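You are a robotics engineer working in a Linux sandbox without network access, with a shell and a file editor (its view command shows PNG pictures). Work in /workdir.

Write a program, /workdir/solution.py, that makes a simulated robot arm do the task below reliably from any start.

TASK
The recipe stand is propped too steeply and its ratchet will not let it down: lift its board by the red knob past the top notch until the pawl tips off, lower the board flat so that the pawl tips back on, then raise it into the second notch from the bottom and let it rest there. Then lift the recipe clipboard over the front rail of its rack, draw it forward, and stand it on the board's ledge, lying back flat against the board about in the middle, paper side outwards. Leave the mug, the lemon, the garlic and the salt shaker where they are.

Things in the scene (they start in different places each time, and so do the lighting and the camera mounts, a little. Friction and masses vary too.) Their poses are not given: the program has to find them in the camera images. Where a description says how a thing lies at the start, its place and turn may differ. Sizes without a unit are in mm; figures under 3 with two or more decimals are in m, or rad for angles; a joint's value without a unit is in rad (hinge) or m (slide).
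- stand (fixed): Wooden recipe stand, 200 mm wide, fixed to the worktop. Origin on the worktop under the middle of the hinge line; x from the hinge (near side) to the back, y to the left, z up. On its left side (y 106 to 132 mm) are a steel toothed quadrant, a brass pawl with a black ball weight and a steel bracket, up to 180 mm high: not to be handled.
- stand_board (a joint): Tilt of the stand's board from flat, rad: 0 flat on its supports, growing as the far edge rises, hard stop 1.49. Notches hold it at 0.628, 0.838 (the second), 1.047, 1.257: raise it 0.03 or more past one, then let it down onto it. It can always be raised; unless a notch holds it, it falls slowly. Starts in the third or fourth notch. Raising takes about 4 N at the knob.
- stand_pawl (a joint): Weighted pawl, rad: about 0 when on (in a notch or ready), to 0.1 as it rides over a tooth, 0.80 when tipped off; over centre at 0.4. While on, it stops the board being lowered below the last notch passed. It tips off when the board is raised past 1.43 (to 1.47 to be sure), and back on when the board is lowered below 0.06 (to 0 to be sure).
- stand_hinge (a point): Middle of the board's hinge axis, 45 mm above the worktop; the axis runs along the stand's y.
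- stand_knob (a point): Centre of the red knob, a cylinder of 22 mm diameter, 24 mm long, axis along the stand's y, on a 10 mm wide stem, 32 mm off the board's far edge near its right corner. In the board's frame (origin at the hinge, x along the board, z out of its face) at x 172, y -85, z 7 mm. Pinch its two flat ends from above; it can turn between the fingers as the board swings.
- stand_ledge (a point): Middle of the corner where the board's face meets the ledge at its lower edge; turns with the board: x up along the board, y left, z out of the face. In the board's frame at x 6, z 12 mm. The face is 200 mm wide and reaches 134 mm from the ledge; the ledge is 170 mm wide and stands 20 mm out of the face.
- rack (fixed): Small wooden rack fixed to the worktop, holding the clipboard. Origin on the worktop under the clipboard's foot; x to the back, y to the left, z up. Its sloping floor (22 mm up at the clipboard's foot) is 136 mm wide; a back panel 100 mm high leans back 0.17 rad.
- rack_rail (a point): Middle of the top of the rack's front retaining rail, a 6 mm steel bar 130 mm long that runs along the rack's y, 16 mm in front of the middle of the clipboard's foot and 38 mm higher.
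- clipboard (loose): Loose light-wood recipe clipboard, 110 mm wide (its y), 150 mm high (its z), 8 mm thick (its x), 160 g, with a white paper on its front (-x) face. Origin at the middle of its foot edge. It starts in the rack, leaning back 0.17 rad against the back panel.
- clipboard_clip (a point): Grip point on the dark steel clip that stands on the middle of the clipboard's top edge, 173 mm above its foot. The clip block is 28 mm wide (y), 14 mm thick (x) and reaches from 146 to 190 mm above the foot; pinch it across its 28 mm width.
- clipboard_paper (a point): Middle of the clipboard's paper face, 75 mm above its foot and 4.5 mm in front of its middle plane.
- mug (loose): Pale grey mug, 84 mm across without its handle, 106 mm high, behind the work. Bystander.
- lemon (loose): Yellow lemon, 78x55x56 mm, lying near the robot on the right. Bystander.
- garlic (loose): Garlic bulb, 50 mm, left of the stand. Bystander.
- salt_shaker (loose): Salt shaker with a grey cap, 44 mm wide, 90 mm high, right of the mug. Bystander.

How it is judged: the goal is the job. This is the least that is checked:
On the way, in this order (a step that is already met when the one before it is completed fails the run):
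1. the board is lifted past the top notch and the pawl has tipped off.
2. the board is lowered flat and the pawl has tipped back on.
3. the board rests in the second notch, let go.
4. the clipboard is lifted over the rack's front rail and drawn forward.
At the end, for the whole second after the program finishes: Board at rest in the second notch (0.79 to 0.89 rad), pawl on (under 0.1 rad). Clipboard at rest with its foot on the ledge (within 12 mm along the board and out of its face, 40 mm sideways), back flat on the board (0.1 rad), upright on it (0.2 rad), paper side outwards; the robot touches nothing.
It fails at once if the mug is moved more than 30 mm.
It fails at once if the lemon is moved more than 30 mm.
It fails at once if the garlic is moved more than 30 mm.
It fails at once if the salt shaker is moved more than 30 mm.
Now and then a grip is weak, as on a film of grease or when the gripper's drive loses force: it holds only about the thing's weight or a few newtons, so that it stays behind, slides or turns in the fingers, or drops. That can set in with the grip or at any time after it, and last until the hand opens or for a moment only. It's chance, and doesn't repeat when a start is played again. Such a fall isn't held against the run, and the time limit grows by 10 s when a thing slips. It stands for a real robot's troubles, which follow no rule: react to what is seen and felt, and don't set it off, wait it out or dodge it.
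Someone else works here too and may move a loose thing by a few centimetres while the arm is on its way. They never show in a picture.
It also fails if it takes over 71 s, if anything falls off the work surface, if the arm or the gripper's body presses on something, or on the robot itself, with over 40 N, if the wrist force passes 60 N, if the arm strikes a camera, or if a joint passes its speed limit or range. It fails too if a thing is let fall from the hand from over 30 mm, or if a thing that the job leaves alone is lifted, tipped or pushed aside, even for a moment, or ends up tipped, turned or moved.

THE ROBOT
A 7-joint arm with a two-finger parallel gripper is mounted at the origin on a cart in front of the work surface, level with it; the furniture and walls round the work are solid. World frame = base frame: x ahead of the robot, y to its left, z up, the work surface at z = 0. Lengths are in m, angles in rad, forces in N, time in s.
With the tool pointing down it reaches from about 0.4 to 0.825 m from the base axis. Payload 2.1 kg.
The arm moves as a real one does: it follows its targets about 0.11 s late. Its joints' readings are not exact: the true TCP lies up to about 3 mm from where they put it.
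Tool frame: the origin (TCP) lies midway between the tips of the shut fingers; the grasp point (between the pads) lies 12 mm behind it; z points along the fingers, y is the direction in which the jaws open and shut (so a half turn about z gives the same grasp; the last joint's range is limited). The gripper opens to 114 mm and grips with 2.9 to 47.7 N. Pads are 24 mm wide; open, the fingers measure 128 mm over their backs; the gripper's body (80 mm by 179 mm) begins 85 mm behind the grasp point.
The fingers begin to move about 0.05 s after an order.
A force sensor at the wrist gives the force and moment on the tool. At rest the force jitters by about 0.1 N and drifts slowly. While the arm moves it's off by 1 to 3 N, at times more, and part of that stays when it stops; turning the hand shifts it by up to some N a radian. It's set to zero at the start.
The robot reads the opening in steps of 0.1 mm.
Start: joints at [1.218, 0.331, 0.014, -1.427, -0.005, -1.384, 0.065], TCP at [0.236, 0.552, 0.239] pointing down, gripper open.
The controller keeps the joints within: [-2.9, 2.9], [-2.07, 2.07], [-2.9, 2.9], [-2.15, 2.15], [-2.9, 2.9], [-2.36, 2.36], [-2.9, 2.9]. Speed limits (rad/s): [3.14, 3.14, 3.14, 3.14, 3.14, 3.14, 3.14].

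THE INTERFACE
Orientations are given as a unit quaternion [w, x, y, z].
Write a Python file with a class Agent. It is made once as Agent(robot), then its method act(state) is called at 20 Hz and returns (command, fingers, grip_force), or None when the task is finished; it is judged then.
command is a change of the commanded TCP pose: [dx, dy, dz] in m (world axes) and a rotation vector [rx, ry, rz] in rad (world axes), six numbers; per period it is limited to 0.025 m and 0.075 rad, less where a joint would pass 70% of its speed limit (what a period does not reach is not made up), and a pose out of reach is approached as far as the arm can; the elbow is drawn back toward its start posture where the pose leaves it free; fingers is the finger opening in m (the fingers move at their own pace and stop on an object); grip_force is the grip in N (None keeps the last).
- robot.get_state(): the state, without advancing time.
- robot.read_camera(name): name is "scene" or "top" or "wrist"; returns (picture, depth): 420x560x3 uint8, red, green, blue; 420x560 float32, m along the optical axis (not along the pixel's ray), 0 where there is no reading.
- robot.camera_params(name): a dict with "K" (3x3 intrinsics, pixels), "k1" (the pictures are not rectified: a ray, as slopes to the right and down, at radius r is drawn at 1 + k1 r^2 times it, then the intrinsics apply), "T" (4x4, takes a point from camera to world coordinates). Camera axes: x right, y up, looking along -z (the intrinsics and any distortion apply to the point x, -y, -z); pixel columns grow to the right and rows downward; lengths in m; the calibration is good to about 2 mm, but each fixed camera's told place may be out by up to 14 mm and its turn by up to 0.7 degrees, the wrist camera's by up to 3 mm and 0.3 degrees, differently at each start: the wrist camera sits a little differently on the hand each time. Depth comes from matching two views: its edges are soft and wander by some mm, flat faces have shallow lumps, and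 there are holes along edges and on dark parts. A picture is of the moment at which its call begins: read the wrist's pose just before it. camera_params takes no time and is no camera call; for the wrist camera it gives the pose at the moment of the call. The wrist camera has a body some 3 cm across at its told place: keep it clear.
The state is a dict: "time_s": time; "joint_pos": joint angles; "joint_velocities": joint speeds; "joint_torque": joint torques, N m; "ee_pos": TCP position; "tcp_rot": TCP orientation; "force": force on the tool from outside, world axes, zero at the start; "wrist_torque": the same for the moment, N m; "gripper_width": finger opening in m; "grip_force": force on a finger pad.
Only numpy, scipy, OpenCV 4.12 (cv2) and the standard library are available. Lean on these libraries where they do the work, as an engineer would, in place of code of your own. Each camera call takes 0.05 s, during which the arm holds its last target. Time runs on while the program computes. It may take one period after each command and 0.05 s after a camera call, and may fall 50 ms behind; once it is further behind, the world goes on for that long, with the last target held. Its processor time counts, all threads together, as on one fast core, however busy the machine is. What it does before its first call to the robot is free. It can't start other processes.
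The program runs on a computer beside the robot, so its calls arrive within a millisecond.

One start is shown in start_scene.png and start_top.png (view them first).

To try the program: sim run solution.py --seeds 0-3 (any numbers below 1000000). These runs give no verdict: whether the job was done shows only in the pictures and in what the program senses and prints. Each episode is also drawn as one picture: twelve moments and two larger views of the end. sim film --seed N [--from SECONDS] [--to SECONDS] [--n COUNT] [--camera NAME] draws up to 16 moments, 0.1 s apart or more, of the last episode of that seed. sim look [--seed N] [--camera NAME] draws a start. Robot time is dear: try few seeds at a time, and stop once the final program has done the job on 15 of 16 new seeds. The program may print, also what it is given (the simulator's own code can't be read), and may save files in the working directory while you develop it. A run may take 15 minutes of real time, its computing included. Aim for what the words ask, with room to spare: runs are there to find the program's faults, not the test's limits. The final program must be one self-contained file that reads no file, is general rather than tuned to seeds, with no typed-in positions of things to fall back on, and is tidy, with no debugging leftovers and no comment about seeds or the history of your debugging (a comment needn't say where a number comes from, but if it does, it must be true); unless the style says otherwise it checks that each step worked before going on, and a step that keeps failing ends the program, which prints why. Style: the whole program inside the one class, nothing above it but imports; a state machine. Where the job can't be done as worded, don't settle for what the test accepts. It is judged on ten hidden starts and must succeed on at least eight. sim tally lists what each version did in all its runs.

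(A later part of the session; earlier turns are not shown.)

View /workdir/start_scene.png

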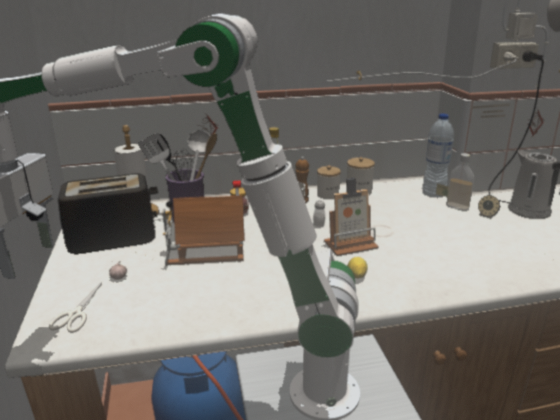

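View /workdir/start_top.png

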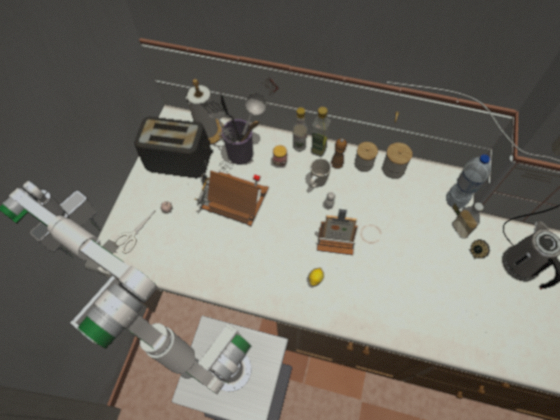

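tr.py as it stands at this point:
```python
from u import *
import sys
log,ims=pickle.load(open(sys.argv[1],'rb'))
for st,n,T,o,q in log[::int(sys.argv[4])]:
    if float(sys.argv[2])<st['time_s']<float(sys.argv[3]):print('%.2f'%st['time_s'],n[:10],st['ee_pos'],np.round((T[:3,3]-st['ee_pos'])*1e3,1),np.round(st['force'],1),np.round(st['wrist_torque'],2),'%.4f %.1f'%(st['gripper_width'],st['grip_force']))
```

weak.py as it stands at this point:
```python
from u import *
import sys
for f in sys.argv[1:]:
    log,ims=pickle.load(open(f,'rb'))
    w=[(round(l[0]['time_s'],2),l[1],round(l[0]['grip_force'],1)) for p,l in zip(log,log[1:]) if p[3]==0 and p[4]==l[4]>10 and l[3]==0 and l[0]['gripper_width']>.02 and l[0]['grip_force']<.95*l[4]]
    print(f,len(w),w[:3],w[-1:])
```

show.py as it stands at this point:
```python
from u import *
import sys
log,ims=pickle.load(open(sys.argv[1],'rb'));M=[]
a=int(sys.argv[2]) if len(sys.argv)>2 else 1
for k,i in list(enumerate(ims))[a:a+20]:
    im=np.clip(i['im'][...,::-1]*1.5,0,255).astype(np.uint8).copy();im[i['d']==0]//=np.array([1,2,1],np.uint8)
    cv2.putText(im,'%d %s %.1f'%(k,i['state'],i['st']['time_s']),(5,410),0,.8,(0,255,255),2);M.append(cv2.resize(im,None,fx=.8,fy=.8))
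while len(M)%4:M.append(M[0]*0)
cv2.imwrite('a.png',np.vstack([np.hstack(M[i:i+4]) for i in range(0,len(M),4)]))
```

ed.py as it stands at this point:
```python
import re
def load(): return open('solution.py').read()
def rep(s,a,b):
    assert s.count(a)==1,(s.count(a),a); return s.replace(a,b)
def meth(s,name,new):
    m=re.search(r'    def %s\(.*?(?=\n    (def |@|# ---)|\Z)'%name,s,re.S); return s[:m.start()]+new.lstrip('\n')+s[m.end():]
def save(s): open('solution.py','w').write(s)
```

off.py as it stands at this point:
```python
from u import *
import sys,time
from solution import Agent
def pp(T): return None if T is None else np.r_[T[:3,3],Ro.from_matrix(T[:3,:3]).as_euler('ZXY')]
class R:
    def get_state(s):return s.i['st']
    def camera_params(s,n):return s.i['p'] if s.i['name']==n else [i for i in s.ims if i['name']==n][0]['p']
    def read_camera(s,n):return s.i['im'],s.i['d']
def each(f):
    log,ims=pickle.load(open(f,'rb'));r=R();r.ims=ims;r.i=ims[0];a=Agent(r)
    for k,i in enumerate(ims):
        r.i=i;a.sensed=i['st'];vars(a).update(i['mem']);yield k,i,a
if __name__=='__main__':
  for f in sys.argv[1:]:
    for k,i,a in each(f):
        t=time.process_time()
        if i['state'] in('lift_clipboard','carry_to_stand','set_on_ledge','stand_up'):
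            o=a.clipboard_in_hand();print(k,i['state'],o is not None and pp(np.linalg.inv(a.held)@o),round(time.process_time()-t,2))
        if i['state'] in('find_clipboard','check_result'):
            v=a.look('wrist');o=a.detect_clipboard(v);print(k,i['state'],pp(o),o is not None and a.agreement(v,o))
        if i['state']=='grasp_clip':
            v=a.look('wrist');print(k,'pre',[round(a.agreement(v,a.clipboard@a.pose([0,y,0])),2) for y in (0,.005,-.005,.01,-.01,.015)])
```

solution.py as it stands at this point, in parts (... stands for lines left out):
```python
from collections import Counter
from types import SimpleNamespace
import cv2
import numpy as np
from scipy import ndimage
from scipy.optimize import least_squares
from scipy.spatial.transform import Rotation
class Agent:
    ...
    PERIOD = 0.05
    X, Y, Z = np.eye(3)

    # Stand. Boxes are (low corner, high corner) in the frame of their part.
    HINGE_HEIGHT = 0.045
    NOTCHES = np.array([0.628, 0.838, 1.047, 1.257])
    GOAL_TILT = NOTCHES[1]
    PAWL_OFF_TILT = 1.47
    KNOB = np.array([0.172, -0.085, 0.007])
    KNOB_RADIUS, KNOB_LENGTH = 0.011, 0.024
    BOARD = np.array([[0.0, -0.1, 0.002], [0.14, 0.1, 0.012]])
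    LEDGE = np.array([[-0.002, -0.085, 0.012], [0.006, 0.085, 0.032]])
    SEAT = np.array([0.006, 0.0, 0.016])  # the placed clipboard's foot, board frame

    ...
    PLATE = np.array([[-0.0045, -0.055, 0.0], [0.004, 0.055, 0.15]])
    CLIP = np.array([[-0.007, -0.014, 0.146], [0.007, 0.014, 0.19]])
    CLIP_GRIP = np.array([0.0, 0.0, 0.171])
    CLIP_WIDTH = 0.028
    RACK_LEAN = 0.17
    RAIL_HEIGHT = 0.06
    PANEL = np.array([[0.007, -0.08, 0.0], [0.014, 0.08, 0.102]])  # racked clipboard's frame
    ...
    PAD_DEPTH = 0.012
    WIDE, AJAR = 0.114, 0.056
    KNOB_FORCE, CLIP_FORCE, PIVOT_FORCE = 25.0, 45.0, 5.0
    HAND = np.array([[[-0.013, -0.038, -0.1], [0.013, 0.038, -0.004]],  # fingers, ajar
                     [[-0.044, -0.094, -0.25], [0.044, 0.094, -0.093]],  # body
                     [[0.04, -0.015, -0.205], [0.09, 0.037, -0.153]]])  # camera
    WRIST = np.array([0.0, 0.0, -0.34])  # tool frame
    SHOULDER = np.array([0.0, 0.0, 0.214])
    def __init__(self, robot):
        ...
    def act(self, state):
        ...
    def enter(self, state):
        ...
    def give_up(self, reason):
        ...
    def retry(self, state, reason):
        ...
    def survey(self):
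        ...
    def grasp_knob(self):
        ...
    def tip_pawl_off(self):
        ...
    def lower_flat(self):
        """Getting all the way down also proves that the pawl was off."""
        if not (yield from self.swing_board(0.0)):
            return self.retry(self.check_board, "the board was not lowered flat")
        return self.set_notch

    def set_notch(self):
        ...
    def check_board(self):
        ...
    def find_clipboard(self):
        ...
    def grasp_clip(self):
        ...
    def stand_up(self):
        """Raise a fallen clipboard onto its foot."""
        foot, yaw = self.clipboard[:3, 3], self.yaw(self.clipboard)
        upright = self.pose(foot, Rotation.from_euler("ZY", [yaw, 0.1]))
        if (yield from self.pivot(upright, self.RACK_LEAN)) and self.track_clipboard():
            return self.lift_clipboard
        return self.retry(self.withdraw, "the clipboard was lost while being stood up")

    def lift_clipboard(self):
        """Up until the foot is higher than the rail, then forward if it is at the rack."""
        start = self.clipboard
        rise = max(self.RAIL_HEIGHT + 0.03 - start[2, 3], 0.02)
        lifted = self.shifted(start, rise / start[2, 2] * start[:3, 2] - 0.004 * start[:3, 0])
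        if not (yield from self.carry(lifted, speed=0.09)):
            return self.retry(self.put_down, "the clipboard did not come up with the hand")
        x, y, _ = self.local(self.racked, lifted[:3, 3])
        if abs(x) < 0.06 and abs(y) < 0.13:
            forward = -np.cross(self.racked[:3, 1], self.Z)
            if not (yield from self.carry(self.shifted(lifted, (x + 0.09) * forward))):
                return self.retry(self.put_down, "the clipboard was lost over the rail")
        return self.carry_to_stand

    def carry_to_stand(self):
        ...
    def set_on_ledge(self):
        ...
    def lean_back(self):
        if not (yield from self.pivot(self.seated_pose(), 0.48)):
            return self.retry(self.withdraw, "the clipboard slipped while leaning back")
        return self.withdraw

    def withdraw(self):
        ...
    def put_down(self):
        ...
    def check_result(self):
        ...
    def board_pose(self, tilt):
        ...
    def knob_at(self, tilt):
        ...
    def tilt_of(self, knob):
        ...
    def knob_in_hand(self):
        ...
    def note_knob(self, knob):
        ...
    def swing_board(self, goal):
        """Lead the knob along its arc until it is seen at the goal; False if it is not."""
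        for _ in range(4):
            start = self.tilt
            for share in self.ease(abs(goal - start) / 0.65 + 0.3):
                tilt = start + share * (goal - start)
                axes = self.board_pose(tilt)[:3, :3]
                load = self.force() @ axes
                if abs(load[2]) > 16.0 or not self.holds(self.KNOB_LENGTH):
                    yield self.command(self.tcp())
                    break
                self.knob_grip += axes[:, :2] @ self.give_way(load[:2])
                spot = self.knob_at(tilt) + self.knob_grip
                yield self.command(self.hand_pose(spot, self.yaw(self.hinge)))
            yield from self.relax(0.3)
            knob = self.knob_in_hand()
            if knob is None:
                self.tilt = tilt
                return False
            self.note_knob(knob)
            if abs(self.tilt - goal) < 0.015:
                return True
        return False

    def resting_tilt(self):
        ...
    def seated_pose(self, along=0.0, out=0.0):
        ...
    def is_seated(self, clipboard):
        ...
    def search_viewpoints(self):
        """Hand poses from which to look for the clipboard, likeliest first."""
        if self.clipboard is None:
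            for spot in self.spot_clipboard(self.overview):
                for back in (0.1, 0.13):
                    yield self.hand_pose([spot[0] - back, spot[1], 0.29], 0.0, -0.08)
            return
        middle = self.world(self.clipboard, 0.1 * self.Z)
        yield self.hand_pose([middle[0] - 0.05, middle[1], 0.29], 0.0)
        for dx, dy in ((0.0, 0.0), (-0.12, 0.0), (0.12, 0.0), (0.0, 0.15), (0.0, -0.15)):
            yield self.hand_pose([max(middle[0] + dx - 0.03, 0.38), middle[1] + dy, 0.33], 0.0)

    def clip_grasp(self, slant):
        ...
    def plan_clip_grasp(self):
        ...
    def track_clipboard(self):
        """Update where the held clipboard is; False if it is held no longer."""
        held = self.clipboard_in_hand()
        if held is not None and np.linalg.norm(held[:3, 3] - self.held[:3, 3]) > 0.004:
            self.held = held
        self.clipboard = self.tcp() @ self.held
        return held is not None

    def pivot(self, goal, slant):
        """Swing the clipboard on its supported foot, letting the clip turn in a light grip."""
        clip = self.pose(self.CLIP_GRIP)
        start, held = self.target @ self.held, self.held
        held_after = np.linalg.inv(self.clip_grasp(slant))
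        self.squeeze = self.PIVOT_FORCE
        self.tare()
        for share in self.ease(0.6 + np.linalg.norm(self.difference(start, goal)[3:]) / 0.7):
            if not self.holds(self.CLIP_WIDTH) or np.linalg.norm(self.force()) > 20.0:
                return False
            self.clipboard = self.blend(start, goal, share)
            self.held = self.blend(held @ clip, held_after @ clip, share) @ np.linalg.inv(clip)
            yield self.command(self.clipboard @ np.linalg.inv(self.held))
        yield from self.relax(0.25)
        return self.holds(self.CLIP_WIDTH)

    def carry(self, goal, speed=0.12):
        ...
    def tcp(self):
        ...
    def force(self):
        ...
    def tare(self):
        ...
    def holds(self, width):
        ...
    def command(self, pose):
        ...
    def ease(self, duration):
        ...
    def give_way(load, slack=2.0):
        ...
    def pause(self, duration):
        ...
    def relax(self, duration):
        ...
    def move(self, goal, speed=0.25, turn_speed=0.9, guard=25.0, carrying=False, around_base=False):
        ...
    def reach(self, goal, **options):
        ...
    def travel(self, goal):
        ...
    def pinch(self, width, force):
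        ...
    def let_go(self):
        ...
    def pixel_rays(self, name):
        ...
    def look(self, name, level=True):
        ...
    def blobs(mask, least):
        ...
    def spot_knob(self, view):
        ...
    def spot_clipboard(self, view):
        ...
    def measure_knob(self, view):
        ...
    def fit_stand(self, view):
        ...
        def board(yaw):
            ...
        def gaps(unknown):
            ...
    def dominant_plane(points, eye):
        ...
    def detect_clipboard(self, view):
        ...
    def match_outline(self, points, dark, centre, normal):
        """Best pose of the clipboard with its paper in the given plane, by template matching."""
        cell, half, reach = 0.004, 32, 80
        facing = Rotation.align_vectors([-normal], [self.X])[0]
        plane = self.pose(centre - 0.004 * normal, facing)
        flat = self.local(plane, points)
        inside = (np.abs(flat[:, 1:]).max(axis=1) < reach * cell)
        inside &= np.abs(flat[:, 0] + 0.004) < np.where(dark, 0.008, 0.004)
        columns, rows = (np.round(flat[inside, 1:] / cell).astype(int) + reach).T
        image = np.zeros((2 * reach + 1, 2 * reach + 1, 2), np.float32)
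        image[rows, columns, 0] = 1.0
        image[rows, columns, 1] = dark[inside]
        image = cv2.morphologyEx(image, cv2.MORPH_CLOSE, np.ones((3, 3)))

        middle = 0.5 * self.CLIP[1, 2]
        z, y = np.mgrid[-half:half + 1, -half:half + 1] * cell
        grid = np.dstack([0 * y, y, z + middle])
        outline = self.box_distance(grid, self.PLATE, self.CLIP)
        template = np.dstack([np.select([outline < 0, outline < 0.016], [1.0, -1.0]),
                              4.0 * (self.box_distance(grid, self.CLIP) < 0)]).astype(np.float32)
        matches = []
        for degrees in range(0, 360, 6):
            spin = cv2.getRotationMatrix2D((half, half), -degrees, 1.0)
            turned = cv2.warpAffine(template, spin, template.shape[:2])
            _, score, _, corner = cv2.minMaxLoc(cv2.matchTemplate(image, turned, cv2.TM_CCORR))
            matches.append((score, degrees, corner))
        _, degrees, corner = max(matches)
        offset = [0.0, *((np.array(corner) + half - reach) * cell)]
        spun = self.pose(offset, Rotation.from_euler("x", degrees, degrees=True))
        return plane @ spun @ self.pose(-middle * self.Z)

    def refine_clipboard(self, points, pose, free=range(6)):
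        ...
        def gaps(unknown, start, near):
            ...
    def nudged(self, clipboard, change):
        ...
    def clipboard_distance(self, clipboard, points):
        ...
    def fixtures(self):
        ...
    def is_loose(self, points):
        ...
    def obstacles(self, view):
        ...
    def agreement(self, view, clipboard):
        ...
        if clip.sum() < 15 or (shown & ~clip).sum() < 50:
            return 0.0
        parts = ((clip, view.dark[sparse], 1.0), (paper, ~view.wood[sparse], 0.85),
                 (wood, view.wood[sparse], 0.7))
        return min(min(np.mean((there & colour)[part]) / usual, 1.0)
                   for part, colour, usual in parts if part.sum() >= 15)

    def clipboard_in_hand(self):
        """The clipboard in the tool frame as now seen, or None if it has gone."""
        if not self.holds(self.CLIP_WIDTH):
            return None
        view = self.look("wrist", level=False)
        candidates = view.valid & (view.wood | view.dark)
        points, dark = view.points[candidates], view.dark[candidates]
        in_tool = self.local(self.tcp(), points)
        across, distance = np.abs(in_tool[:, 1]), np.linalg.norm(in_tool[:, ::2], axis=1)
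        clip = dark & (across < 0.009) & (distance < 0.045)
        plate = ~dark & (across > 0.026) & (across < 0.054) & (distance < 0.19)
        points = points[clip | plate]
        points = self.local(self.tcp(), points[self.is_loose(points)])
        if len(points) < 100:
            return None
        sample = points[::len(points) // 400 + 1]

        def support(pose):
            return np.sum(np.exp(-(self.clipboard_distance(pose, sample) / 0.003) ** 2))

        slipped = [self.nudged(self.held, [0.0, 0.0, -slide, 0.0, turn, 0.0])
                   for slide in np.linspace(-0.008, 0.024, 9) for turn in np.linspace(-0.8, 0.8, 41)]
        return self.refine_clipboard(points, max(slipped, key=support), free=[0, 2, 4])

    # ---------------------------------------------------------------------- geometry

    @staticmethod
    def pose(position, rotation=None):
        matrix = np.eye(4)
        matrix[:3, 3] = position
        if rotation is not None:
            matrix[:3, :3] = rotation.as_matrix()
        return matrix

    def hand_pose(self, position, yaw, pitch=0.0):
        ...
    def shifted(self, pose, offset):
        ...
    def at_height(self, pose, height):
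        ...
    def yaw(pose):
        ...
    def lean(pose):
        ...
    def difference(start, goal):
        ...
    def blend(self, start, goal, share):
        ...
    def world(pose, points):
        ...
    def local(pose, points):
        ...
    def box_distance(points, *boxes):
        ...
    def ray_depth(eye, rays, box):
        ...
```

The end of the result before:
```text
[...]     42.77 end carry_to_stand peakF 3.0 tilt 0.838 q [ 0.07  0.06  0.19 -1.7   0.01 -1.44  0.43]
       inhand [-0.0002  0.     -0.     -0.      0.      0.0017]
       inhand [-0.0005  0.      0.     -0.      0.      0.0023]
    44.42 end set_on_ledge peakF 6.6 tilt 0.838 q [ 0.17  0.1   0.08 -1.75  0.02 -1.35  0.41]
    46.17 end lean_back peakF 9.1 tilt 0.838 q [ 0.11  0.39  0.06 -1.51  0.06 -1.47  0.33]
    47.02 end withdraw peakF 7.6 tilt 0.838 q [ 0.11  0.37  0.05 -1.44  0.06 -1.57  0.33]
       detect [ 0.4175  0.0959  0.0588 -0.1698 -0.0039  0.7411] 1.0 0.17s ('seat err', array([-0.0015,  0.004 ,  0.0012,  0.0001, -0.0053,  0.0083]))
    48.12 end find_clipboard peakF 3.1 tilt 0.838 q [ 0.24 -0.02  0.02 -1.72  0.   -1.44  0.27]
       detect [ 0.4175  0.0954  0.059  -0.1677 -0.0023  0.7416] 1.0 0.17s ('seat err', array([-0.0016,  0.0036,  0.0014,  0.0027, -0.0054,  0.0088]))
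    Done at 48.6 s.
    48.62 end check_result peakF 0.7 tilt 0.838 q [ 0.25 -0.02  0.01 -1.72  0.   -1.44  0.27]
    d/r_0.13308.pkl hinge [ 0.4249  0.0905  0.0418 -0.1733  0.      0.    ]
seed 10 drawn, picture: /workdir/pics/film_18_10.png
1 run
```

```bash
cd /workdir; python3 tr.py d/r_0.14760.pkl 31.2 32.3 1;  python3 tr.py d/r_0.14363.pkl 33.3 35.4 2; echo; python3 tr.py d/r_0.13308.pkl 43.5 46.6 2;python3 weak.py d/r_0.14760.pkl d/r_0.14363.pkl d/r_0.13308.pkl;  python3 show.py d/r_0.13308.pkl 13; cp a.png b.png;python3 show.py d/r_0.14363.pkl 14
```

View /workdir/a.png

View /workdir/b.png

```text
31.23 grasp_clip [ 0.5814 -0.312   0.1288] [0.6 0.4 0. ] [-0.5  1.5  0.3] [-0.06  0.05 -0.03] 0.0281 8.0
31.28 grasp_clip [ 0.5814 -0.312   0.1288] [0.6 0.4 0. ] [-0.4  1.2  0.4] [-0.1   0.04  0.  ] 0.0281 8.0
31.33 grasp_clip [ 0.5815 -0.3121  0.1288] [0.5 0.5 0.1] [-0.5  1.   0.2] [-0.08  0.05 -0.01] 0.0277 44.9
31.38 grasp_clip [ 0.5815 -0.3121  0.1288] [0.5 0.5 0.1] [-0.3  1.2  0.3] [-0.1   0.03 -0.01] 0.0277 44.9
31.43 grasp_clip [ 0.5815 -0.3121  0.1288] [0.5 0.5 0.1] [-0.5  1.   0.1] [-0.12  0.06  0.01] 0.0277 44.9
31.48 grasp_clip [ 0.5815 -0.3121  0.1288] [0.5 0.5 0.1] [-0.6  1.   0. ] [-0.15  0.08  0.03] 0.0277 44.9
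31.53 stand_up [ 0.5815 -0.3122  0.1288] [0.3 0.6 0.2] [-0.4  1.3  0.3] [-0.15  0.07  0.04] 0.0281 5.0
31.58 stand_up [ 0.5815 -0.3122  0.1287] [-0.4  0.7  0.8] [-0.1  1.2  1.3] [-0.11  0.04  0.06] 0.0281 5.0
31.63 stand_up [ 0.5815 -0.3122  0.1286] [-1.5  0.8  1.7] [-0.1  1.3  3.3] [-0.13 -0.    0.05] 0.0281 5.0
31.68 stand_up [ 0.5815 -0.3121  0.1286] [-3.   0.9  2.8] [1.  1.  2.6] [-0.24 -0.14  0.03] 0.0281 5.0
31.73 stand_up [ 0.58   -0.3114  0.1286] [-3.6  0.4  4.2] [0.4 0.9 0.6] [-0.19 -0.05  0.04] 0.0282 5.0
31.78 stand_up [ 0.5781 -0.3104  0.1288] [-4.1 -0.4  5.6] [ 0.7  0.7 -0.5] [-0.2  -0.09  0.04] 0.0282 5.0
31.83 stand_up [ 0.5761 -0.3097  0.1299] [-4.9 -0.7  6.2] [ 0.1  1.3 -0.9] [-0.22 -0.04  0.03] 0.0282 5.0
31.88 stand_up [ 0.5737 -0.3094  0.1318] [-5.7 -0.7  6.3] [-0.1  0.3 -0.7] [-0.21 -0.04  0.03] 0.0282 5.0
31.93 stand_up [ 0.5708 -0.3093  0.1341] [-6.3 -0.5  6. ] [-0.1  1.5 -1. ] [-0.14 -0.03  0.01] 0.0281 5.0
31.98 stand_up [ 0.5676 -0.3091  0.1365] [-6.9 -0.3  5.7] [ 0.4  1.9 -1. ] [-0.06 -0.01  0.  ] 0.0278 5.0
32.03 stand_up [ 0.5641 -0.3089  0.139 ] [-7.6 -0.1  5.3] [ 0.2  1.3 -0.1] [-0.01 -0.04 -0.02] 0.0268 4.8
32.08 stand_up [ 0.5603 -0.3086  0.1415] [-8.1  0.2  4.9] [ 0.1  1.  -0.4] [ 0.   -0.02 -0.02] 0.0146 0.0
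32.13 withdraw [ 0.5562 -0.3084  0.1439] [-4.  -0.1  2.4] [-0.4  0.8 -0.9] [-0.01 -0.   -0.01] 0.0051 0.0
32.18 withdraw [ 0.5511 -0.3075  0.1461] [ 1.1 -0.9  0.3] [-2.   2.3  0.8] [0.06 0.23 0.  ] 0.0081 0.0
32.23 withdraw [ 0.5506 -0.3085  0.1468] [ 1.6  0.  -0.4] [0.1 0.8 0.5] [-0.04 -0.   -0.02] 0.0135 0.0
32.28 withdraw [ 0.5505 -0.3089  0.1468] [ 1.8  0.4 -0.4] [-0.3  0.9  0.1] [-0.05  0.01 -0.02] 0.0198 0.0
33.34 grasp_clip [ 0.6041 -0.0538  0.0122] [ 0.8 -0.  -1. ] [-0.2 -0.3 -0.4] [-0.08  0.06  0.  ] 0.0560 0.0
33.44 grasp_clip [ 0.6046 -0.0538  0.0111] [ 0.5  0.2 -1.1] [-0.4 -0.6 -0.4] [-0.08  0.08  0.01] 0.0560 0.0
33.54 grasp_clip [ 0.605  -0.0537  0.0101] [ 0.4  0.4 -2.1] [-0.3 -0.3  0. ] [-0.07  0.07  0.  ] 0.0560 0.0
33.64 grasp_clip [ 0.6053 -0.0534  0.0083] [ 0.3  0.5 -2.4] [-0.2 -0.2 -0.7] [-0.07  0.07  0.01] 0.0560 0.0
33.74 grasp_clip [ 0.6055 -0.053   0.006 ] [ 0.4  0.3 -1.8] [-0.2 -0.2  0.6] [-0.07  0.07  0.  ] 0.0560 0.0
33.84 grasp_clip [ 0.6056 -0.0528  0.0043] [ 0.4  0.1 -0.8] [-0.2 -0.3  0.4] [-0.07  0.08  0.02] 0.0560 0.0
33.94 grasp_clip [ 0.6056 -0.0526  0.0036] [ 0.3  0.  -0.1] [-0.4 -0.7  0.1] [-0.08  0.09  0.02] 0.0560 0.0
34.04 grasp_clip [ 0.6056 -0.0526  0.0035] [0.4 0.  0.1] [-0.6 -0.6 -0.2] [-0.09  0.08  0.01] 0.0560 0.0
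34.14 grasp_clip [ 0.6055 -0.0527  0.0034] [0.5 0.  0.1] [-0.5 -0.6 -0.1] [-0.08  0.08  0.01] 0.0531 0.0
34.24 grasp_clip [ 0.6054 -0.0526  0.0034] [0.6 0.  0.2] [-0.6 -0.7 -0.2] [-0.08  0.07  0.02] 0.0414 0.0
34.34 grasp_clip [ 0.6055 -0.0527  0.0033] [0.5 0.1 0.3] [ 0.7 -1.4 -0.7] [-0.1   0.03  0.02] 0.0281 1.4
34.44 grasp_clip [ 0.6055 -0.0528  0.0033] [0.5 0.1 0.3] [ 0.1 -0.8 -0.2] [-0.12 -0.03  0.04] 0.0281 8.0
34.54 grasp_clip [ 0.6055 -0.0528  0.0033] [0.4 0.1 0.3] [ 0.3 -0.5 -0. ] [-0.07 -0.    0.04] 0.0277 44.9
34.64 grasp_clip [ 0.6056 -0.0528  0.0033] [0.4 0.1 0.3] [ 0.3 -0.6  0.4] [-0.08 -0.03  0.05] 0.0277 44.9
34.74 stand_up [ 0.6053 -0.0527  0.0031] [0.7 0.1 0.6] [ 0.5 -0.8 -0.3] [-0.09  0.01  0.05] 0.0281 5.0
34.84 stand_up [ 0.6053 -0.0527  0.0031] [0.6 0.  2.3] [ 0.4 -0.6 -0.8] [-0.1  -0.04  0.03] 0.0281 5.0
34.94 stand_up [ 0.605  -0.0529  0.0037] [0.9 0.2 4.9] [ 0.3 -1.  -0.3] [-0.14 -0.02  0.06] 0.0281 3.8
35.04 stand_up [ 0.6045 -0.0535  0.0058] [1.1 0.5 7.5] [ 0.2 -1.2 -1. ] [-0.15 -0.02  0.06] 0.0281 3.7
35.14 stand_up [ 0.6036 -0.0545  0.0111] [1.6 1.1 8.5] [-0.7 -0.8 -0.5] [-0.16 -0.    0.02] 0.0279 3.7
35.24 stand_up [ 0.6031 -0.0541  0.0183] [ 1.4 -0.1  8.9] [-0.3  0.1  0. ] [-0.12  0.09 -0.  ] 0.0138 0.0
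35.34 withdraw [ 0.6039 -0.0534  0.0253] [ 0.6 -0.9  1.9] [-0.7  0.2  0.5] [-0.08  0.04 -0.01] 0.0077 0.0

43.58 set_on_led [0.4606 0.0837 0.2333] [0.5 0.4 0.2] [ 0.  -0.  -0.8] [-0.01 -0.07 -0.01] 0.0276 45.0
43.67 set_on_led [0.4605 0.0837 0.2329] [ 0.7  0.4 -0.3] [ 0.2 -0.2 -1.1] [-0.03 -0.08  0.01] 0.0276 45.0
43.77 set_on_led [0.4607 0.0839 0.2322] [ 0.4  0.2 -1.3] [ 0.2 -0.  -0.9] [-0.03 -0.08  0.03] 0.0276 45.0
43.88 set_on_led [0.4612 0.0841 0.231 ] [-0.   0.  -2.2] [ 0.2  0.  -1.1] [-0.01 -0.06  0.01] 0.0276 45.0
43.98 set_on_led [0.461  0.0841 0.2288] [ 0.1  0.  -2.3] [-0.4  0.1 -1.5] [-0.03 -0.06  0.01] 0.0276 45.0
44.08 set_on_led [0.4609 0.0841 0.2263] [ 0.3  0.1 -2. ] [-0.1  0.3 -1.4] [-0.05 -0.07 -0.01] 0.0276 45.0
44.17 set_on_led [0.4611 0.0841 0.2244] [ 0.   0.1 -1.8] [0.5 0.3 0. ] [-0.05 -0.11  0.01] 0.0276 45.0
44.27 set_on_led [0.4616 0.0841 0.2234] [-0.5 -0.  -1.7] [ 0.5 -0.1  1.7] [-0.11 -0.13  0.04] 0.0276 45.0
44.38 set_on_led [0.462  0.0841 0.2231] [-0.8  0.  -1.4] [1.1 0.  4.9] [-0.11 -0.14  0.02] 0.0276 45.0
44.52 lean_back [0.4619 0.0848 0.2226] [-0.5 -0.7 -1.1] [2.1 0.4 4.7] [ 0.09 -0.25 -0.  ] 0.0279 5.0
44.62 lean_back [0.4621 0.0847 0.2223] [ 1.  -0.9 -1.4] [2.2 1.1 8.6] [ 0.13 -0.25 -0.02] 0.0279 5.0
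44.73 lean_back [0.4638 0.0844 0.2216] [ 2.7 -1.2 -2.1] [2.1 0.2 8.4] [ 0.13 -0.22 -0.02] 0.0279 5.0
44.83 lean_back [0.4671 0.0838 0.2203] [ 4.4 -1.5 -2.8] [2.6 0.6 8.2] [ 0.07 -0.22 -0.02] 0.0279 5.0
44.92 lean_back [0.4719 0.0831 0.2182] [ 5.7 -1.9 -3.7] [2.6 0.1 7.5] [-0.01 -0.22 -0.01] 0.0279 5.0
45.02 lean_back [0.4781 0.082  0.2153] [ 6.4 -2.  -4.5] [2.2 0.1 7.7] [ 0.02 -0.27 -0.03] 0.0279 5.0
45.12 lean_back [0.4853 0.0807 0.2116] [ 6.5 -2.  -5.4] [3.3 0.6 7.6] [ 0.03 -0.38 -0.01] 0.0279 5.0
45.23 lean_back [0.4929 0.0793 0.207 ] [ 6.2 -1.8 -6.1] [2.4 0.1 7. ] [ 0.07 -0.46 -0.04] 0.0279 5.0
45.33 lean_back [0.5004 0.0778 0.2017] [ 5.5 -1.5 -6.5] [3.2 0.5 6.9] [ 0.08 -0.53 -0.03] 0.0279 5.0
45.42 lean_back [0.5076 0.0764 0.196 ] [ 4.5 -1.2 -6.5] [4.6 0.9 7.3] [ 0.11 -0.62 -0.02] 0.0279 5.0
45.52 lean_back [0.514  0.0749 0.1902] [ 3.3 -0.7 -6.1] [4.4 1.3 7. ] [ 0.19 -0.71 -0.07] 0.0279 5.0
45.62 lean_back [0.5194 0.0738 0.1846] [ 2.  -0.2 -5.3] [5.1 1.5 6.9] [ 0.21 -0.8  -0.08] 0.0279 5.0
45.73 lean_back [0.5237 0.0731 0.1798] [ 0.7 -0.  -4.2] [4.9 0.7 6. ] [ 0.22 -0.83 -0.1 ] 0.0279 5.0
45.83 lean_back [0.5268 0.0726 0.176 ] [-0.6  0.2 -2.7] [5.5 1.5 5.8] [ 0.21 -0.86 -0.08] 0.0279 5.0
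45.92 lean_back [0.5287 0.0723 0.1735] [-1.9  0.4 -1.1] [5.4 1.5 5.5] [ 0.23 -0.91 -0.11] 0.0279 5.0
46.02 lean_back [0.5294 0.0723 0.1726] [-2.5  0.4 -0.2] [5.3 1.1 5.8] [ 0.17 -0.89 -0.1 ] 0.0279 5.0
46.12 lean_back [0.5294 0.0723 0.1726] [-2.6  0.3 -0.1] [5.2 0.7 5.6] [ 0.14 -0.87 -0.08] 0.0279 5.0
46.23 withdraw [0.5294 0.0724 0.1725] [-2.6  0.3 -0.1] [5.2 0.8 5.5] [ 0.12 -0.88 -0.07] 0.0279 5.0
46.33 withdraw [0.5258 0.0722 0.1718] [1.  0.4 0.7] [-0.9 -0.5  0.2] [-0.02 -0.02 -0.  ] 0.0364 0.0
46.42 withdraw [0.5261 0.072  0.1715] [0.7 0.6 1. ] [0.8 0.5 0.3] [-0.02 -0.18  0.01] 0.0492 0.0
46.52 withdraw [0.5259 0.0718 0.1715] [0.9 0.8 2. ] [ 0.3 -0.1  0.3] [-0.03 -0.15  0.01] 0.0551 0.1
d/r_0.14760.pkl 6 [(25.45, 'carry_to_stand', 0.0), (25.5, 'carry_to_stand', 0.0), (25.55, 'carry_to_stand', 0.0)] [(25.7, 'carry_to_stand', 0.0)]
d/r_0.14363.pkl 6 [(25.93, 'carry_to_stand', 0.0), (25.98, 'carry_to_stand', 0.0), (26.03, 'carry_to_stand', 0.0)] [(26.18, 'carry_to_stand', 0.0)]
d/r_0.13308.pkl 6 [(25.18, 'carry_to_stand', 0.0), (25.23, 'carry_to_stand', 0.0), (25.27, 'carry_to_stand', 0.0)] [(25.43, 'carry_to_stand', 0.0)]
```

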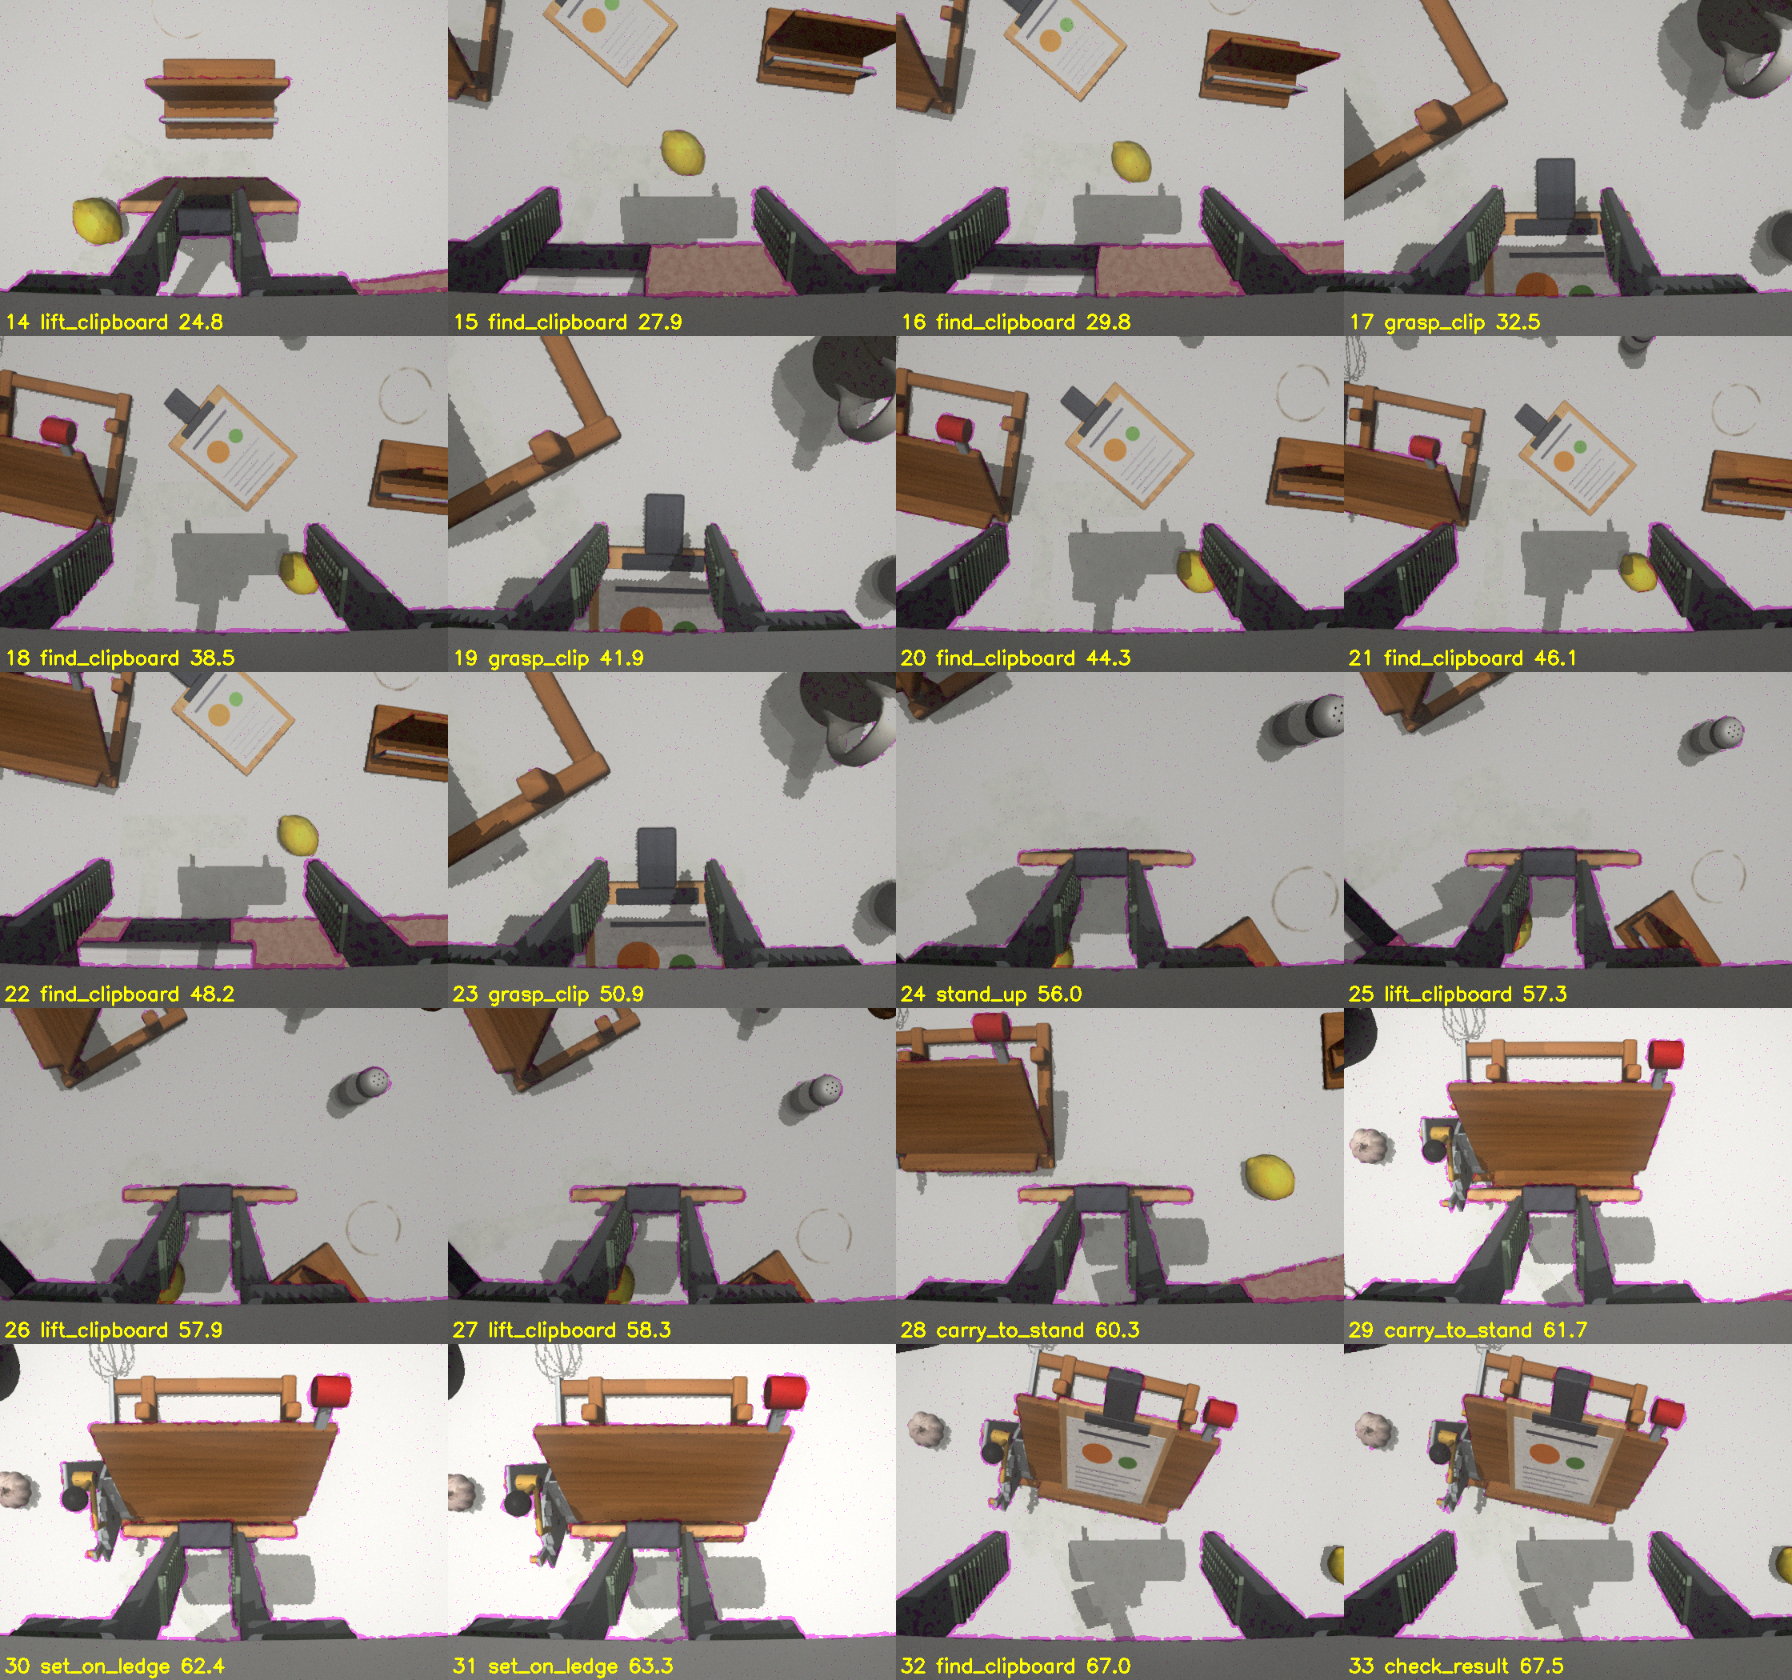

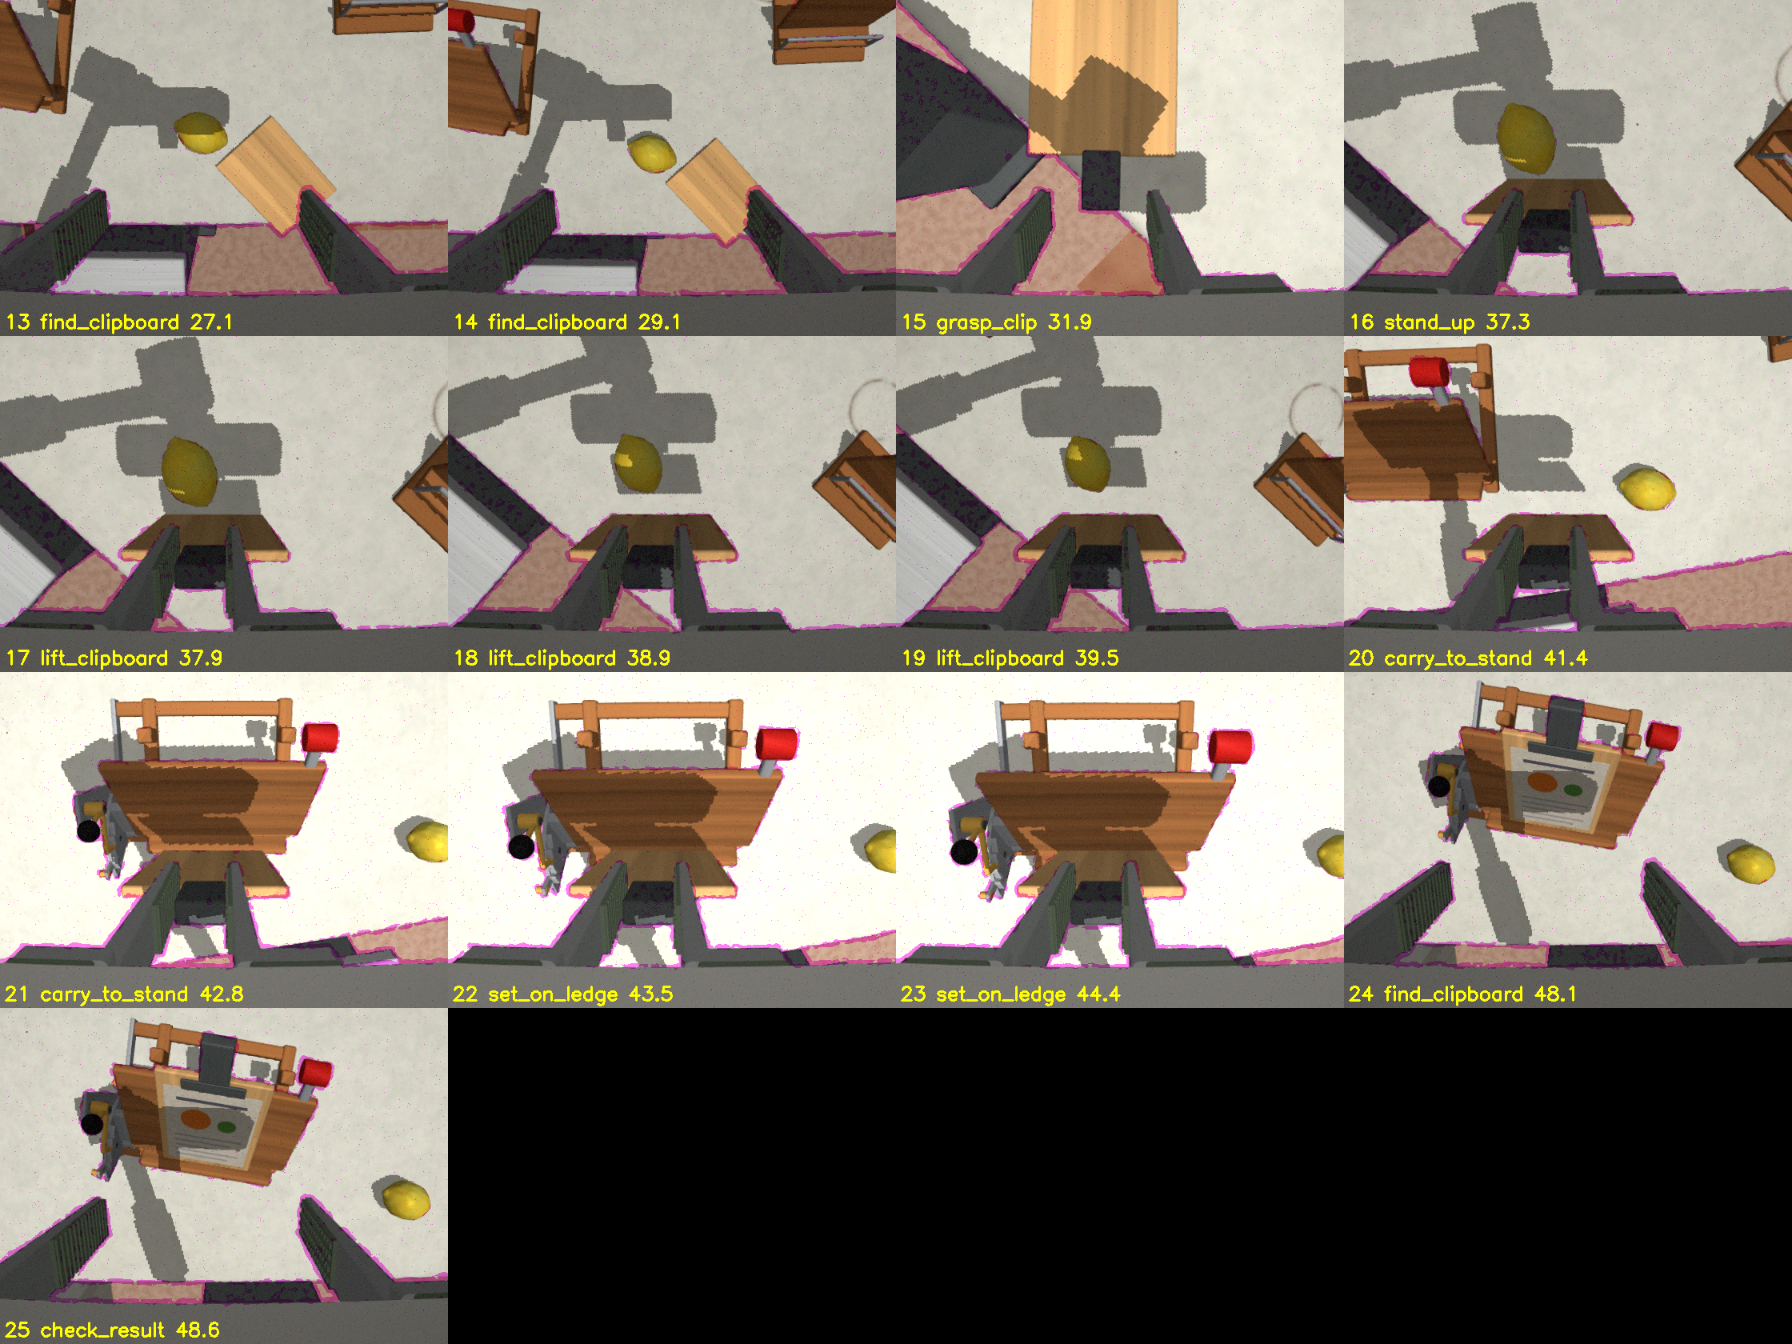

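```bash
cd /workdir; cat > e3.py <<'E'
from ed import *
s=load()
s=rep(s,'''        return plane @ spun @ self.pose(-middle * self.Z)
''','''        pose = plane @ spun @ self.pose(-middle * self.Z)
        # Other things may have drawn the plane off: put the face on the points in the outline.
        face = self.local(pose, points[self.clipboard_distance(pose, points) < 0.008])[:, 0]
        return pose @ self.pose((np.median(face) - self.PLATE[0, 0]) * self.X) if len(face) else pose
''')
s=meth(s,'clipboard_in_hand','''
    def clipboard_in_hand(self):
        """The clipboard in the tool frame as now seen, or None if it has gone."""
        if not self.holds(self.CLIP_WIDTH):
            return None
        view = self.look("wrist", level=False)
        candidates = view.valid & (view.wood | view.dark) & (view.points[..., 2] > 0.03)
        candidates[candidates] = self.is_loose(view.points[candidates])
        points, wood = self.local(self.tcp(), view.points[candidates]), view.wood[candidates]
        across, distance = np.abs(points[:, 1]), np.linalg.norm(points[:, ::2], axis=1)
        clip = points[~wood & (across < 0.009) & (distance < 0.045)]
        plate = points[wood & (across > 0.026) & (across < 0.054) & (distance < 0.19)]
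        if len(plate) < 100:
            return None
        points = np.vstack([clip, plate])
        sample = points[::len(points) // 400 + 1]

        def support(pose):
            return np.sum(np.exp(-(self.clipboard_distance(pose, sample) / 0.003) ** 2))

        # The top edge, the wood nearest the pads, tells a slide; the rest tells a turn.
        from_pads = np.linalg.norm(plate[:, ::2] + [0.0, 0.04], axis=1)
        edge = np.median(plate[from_pads < np.percentile(from_pads, 3) + 0.004], axis=0) * [1, 0, 1]
        held = Rotation.from_matrix(self.held[:3, :3])
        to_foot = self.pose(-self.PLATE[1, 2] * self.Z)
        turned = [self.pose(edge + shift * self.X, held * Rotation.from_rotvec(turn * self.Y)) @ to_foot
                  for shift in (-0.003, 0.0, 0.003) for turn in np.linspace(-0.8, 0.8, 41)]
        return self.refine_clipboard(points, max(turned, key=support), free=[0, 4])
''')
s=rep(s,'''        yield self.hand_pose([middle[0] - 0.05, middle[1], 0.29], 0.0)
        for dx, dy in ((0.0, 0.0), (-0.12, 0.0), (0.12, 0.0), (0.0, 0.15), (0.0, -0.15)):
            yield self.hand_pose([max(middle[0] + dx - 0.03, 0.38), middle[1] + dy, 0.33], 0.0)
''','''        if self.is_seated(self.clipboard):
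            yield self.hand_pose([middle[0] - 0.04, middle[1], 0.29], 0.0)
        elif np.linalg.norm((self.clipboard - self.racked)[:2, 3]) < 0.04:
            yield self.hand_pose([self.racked[0, 3] - 0.075, middle[1], 0.29], 0.0, -0.08)
        for dx, dy in ((0.04, 0.0), (-0.1, 0.0), (0.0, 0.12), (0.0, -0.12), (0.13, 0.0), (-0.04, 0.0)):
            yield self.hand_pose([np.clip(middle[0] + dx, 0.35, 0.68), middle[1] + dy, 0.33], 0.0)
''')
s=rep(s,"def pivot(self, goal, slant):","def pivot(self, goal, held_after):")
s=rep(s,"        held_after = np.linalg.inv(self.clip_grasp(slant))\n","")
s=rep(s,'''        if (yield from self.pivot(upright, self.RACK_LEAN)) and''','''        usual_hold = np.linalg.inv(self.clip_grasp(self.RACK_LEAN))
        if (yield from self.pivot(upright, usual_hold)) and''')
s=rep(s,'''        if not (yield from self.pivot(self.seated_pose(), 0.48)):
''','''        """Lay it against the board; the hand leans less, to stay clear of what stands behind."""
        seated = self.seated_pose(along=0.001)
        hand = self.hand_pose([0, 0, 0], self.yaw(self.hinge), 0.25)
        turn = Rotation.from_matrix((np.linalg.inv(hand @ self.held) @ seated)[:3, :3])
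        held_after = self.nudged(self.held, np.r_[0.0, 0.0, 0.0, turn.as_rotvec()])
        if not (yield from self.pivot(seated, held_after)):
''')
s=rep(s,"(x + 0.09) * forward","(x + 0.08) * forward")
s=rep(s,"PAWL_OFF_TILT = 1.47","PAWL_OFF_TILT, FLAT_TILT = 1.48, -0.005")
s=rep(s,"self.swing_board(0.0)","self.swing_board(self.FLAT_TILT)")
s=rep(s,'''        for _ in range(4):
            start = self.tilt''','''        for tolerance in (0.015, 0.015, 0.03, 0.045):
            start = self.tilt''')
s=rep(s,"abs(self.tilt - goal) < 0.015","abs(self.tilt - goal) < tolerance")
save(s)
E
python3 e3.py; sed -i "s/pp(np.linalg.inv(a.held)@o)/pp(a.clip_grasp(.175)@o)[[0,2,5]]/" off.py; for f in 0.14760 0.14363 0.13308 0.11694 0.12323 0.11945; do echo $f; python3 off.py d/r_$f.pkl | grep -v pre; done
```

```text
0.14760
11 find_clipboard [ 0.5494 -0.3068  0.0209 -0.0434 -0.0179  0.1747] 1.0
13 lift_clipboard [ 0.0013  0.0015 -0.0061] 0.05
14 lift_clipboard [ 0.001   0.0015 -0.0039] 0.05
15 find_clipboard [ 0.4822 -0.3025  0.0023 -0.0711  0.0132  0.6262] 1.0
17 find_clipboard [ 0.482  -0.3024  0.0018 -0.0684 -0.0144  0.622 ] 0.9937888198757764
19 stand_up [-0.0202 -0.0042  0.1188] 0.05
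20 lift_clipboard [-0.02   -0.0033  0.1178] 0.05
21 lift_clipboard [ 0.0255  0.0109 -0.1683] 0.05
22 lift_clipboard [-0.0073  0.0134  0.016 ] 0.05
23 carry_to_stand [-0.0207 -0.0038  0.1224] 0.06
24 carry_to_stand [-0.0202 -0.0042  0.1185] 0.06
25 set_on_ledge [-0.0197 -0.0044  0.1154] 0.06
26 set_on_ledge [-0.0199 -0.0042  0.1155] 0.06
27 find_clipboard [ 0.5564  0.0557  0.0594  0.1464 -0.0062  0.7396] 1.0
28 check_result [ 0.5565  0.0543  0.0594  0.1524 -0.008   0.7399] 1.0
0.14363
11 find_clipboard [ 0.4939 -0.4026  0.0214 -0.103  -0.0194  0.1731] 0.971830985915493
13 lift_clipboard [ 0.0014  0.0011 -0.0088] 0.05
14 lift_clipboard [ 0.0013  0.0012 -0.008 ] 0.05
15 find_clipboard None False
16 find_clipboard [ 0.4923 -0.1814  0.0038  0.8474 -0.0059  1.5489] 1.0
18 find_clipboard None False
20 find_clipboard None False
21 find_clipboard None False
22 find_clipboard [ 0.4923 -0.183   0.0042  0.8498 -0.0058  1.549 ] 1.0
24 stand_up [ 0.0016 -0.0046  0.0613] 0.05
25 lift_clipboard [ 0.001  -0.0046  0.066 ] 0.05
26 lift_clipboard [-0.0011 -0.0045  0.0807] 0.04
27 lift_clipboard [-0.0011 -0.0045  0.0793] 0.04
28 carry_to_stand [ 0.0002 -0.0045  0.0709] 0.05
29 carry_to_stand [ 0.0001 -0.0045  0.0712] 0.06
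30 set_on_ledge [ 0.0008 -0.0046  0.0673] 0.05
31 set_on_ledge [ 0.0016 -0.0047  0.0631] 0.05
32 find_clipboard [ 0.4763  0.1438  0.0594 -0.2177 -0.0028  0.7347] 0.9907407407407407
33 check_result [ 0.4758  0.1415  0.0596 -0.2151 -0.0057  0.7357] 1.0
0.13308
9 find_clipboard [ 0.5324 -0.4409  0.0203  0.062   0.0002  0.1796] 0.9798657718120806
11 lift_clipboard [ 0.0013 -0.0001 -0.0064] 0.05
12 lift_clipboard [ 0.001  -0.     -0.0058] 0.05
13 find_clipboard None False
14 find_clipboard [ 0.3367 -0.2513  0.0034  0.771  -0.0003 -1.5501] 1.0
16 stand_up [-0.0012 -0.0122 -0.0648] 0.05
17 lift_clipboard [-0.0008 -0.0123 -0.0656] 0.05
18 lift_clipboard [-0.0013 -0.0122 -0.0625] 0.05
19 lift_clipboard [-0.0009 -0.0123 -0.0647] 0.04
20 carry_to_stand [-0.0007 -0.0122 -0.0667] 0.05
21 carry_to_stand [-0.001  -0.0123 -0.0641] 0.05
22 set_on_ledge [-0.001  -0.0124 -0.0636] 0.05
23 set_on_ledge [-0.0013 -0.0122 -0.0631] 0.05
24 find_clipboard [ 0.4175  0.0959  0.0588 -0.1697 -0.004   0.7411] 1.0
25 check_result [ 0.4172  0.0948  0.059  -0.1627 -0.0058  0.7425] 1.0
0.11694
10 find_clipboard [ 0.56   -0.3388  0.0211  0.0883 -0.0009  0.1809] 0.9652777777777778
12 lift_clipboard [ 0.0009  0.0017 -0.0033] 0.05
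13 lift_clipboard [ 0.0038  0.0005 -0.0225] 0.05
14 carry_to_stand [ 0.009  -0.0035 -0.0544] 0.05
15 carry_to_stand [ 0.0088 -0.0035 -0.0535] 0.05
18 find_clipboard [ 0.4735  0.0205  0.06   -0.2283 -0.0023  0.7437] 1.0
19 check_result [ 0.4739  0.0225  0.06   -0.2337 -0.0006  0.7446] 1.0
0.12323
10 find_clipboard [ 0.5411 -0.4247  0.0198 -0.1244 -0.0064  0.1744] 0.9878787878787879
12 lift_clipboard [ 0.0019 -0.0016 -0.0023] 0.05
13 lift_clipboard [ 0.0016 -0.0016 -0.001 ] 0.05
14 lift_clipboard [ 0.002  -0.0017 -0.002 ] 0.05
15 lift_clipboard [ 0.0022 -0.0016 -0.0038] 0.05
16 carry_to_stand [ 0.0018 -0.002  -0.0029] 0.05
17 carry_to_stand [ 0.0014 -0.0019  0.0002] 0.06
20 find_clipboard [ 0.5421  0.0191  0.0585 -0.2015 -0.0037  0.7403] 1.0
21 check_result [ 0.5417  0.0177  0.0583 -0.2025 -0.0077  0.7392] 1.0
0.11945
11 find_clipboard [ 0.4513 -0.2068  0.0213 -0.1088 -0.0194  0.1807] 0.9808917197452229
13 find_clipboard [ 0.4506 -0.2039  0.022  -0.1163 -0.0029  0.1901] 0.9310198899703767
15 lift_clipboard [ 0.0005  0.0008 -0.002 ] 0.05
16 lift_clipboard [ 0.0007  0.0009 -0.0026] 0.05
17 lift_clipboard [ 0.0009  0.0009 -0.0037] 0.05
18 lift_clipboard [ 0.0012  0.0009 -0.0071] 0.05
19 carry_to_stand [0.0002 0.0009 0.0001] 0.05
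22 find_clipboard [ 0.529   0.0356  0.0599  0.0687 -0.0033  0.7417] 0.9954128440366973
23 check_result [0.5291 0.036  0.0601 0.0626 0.0026 0.7414] 1.0
```

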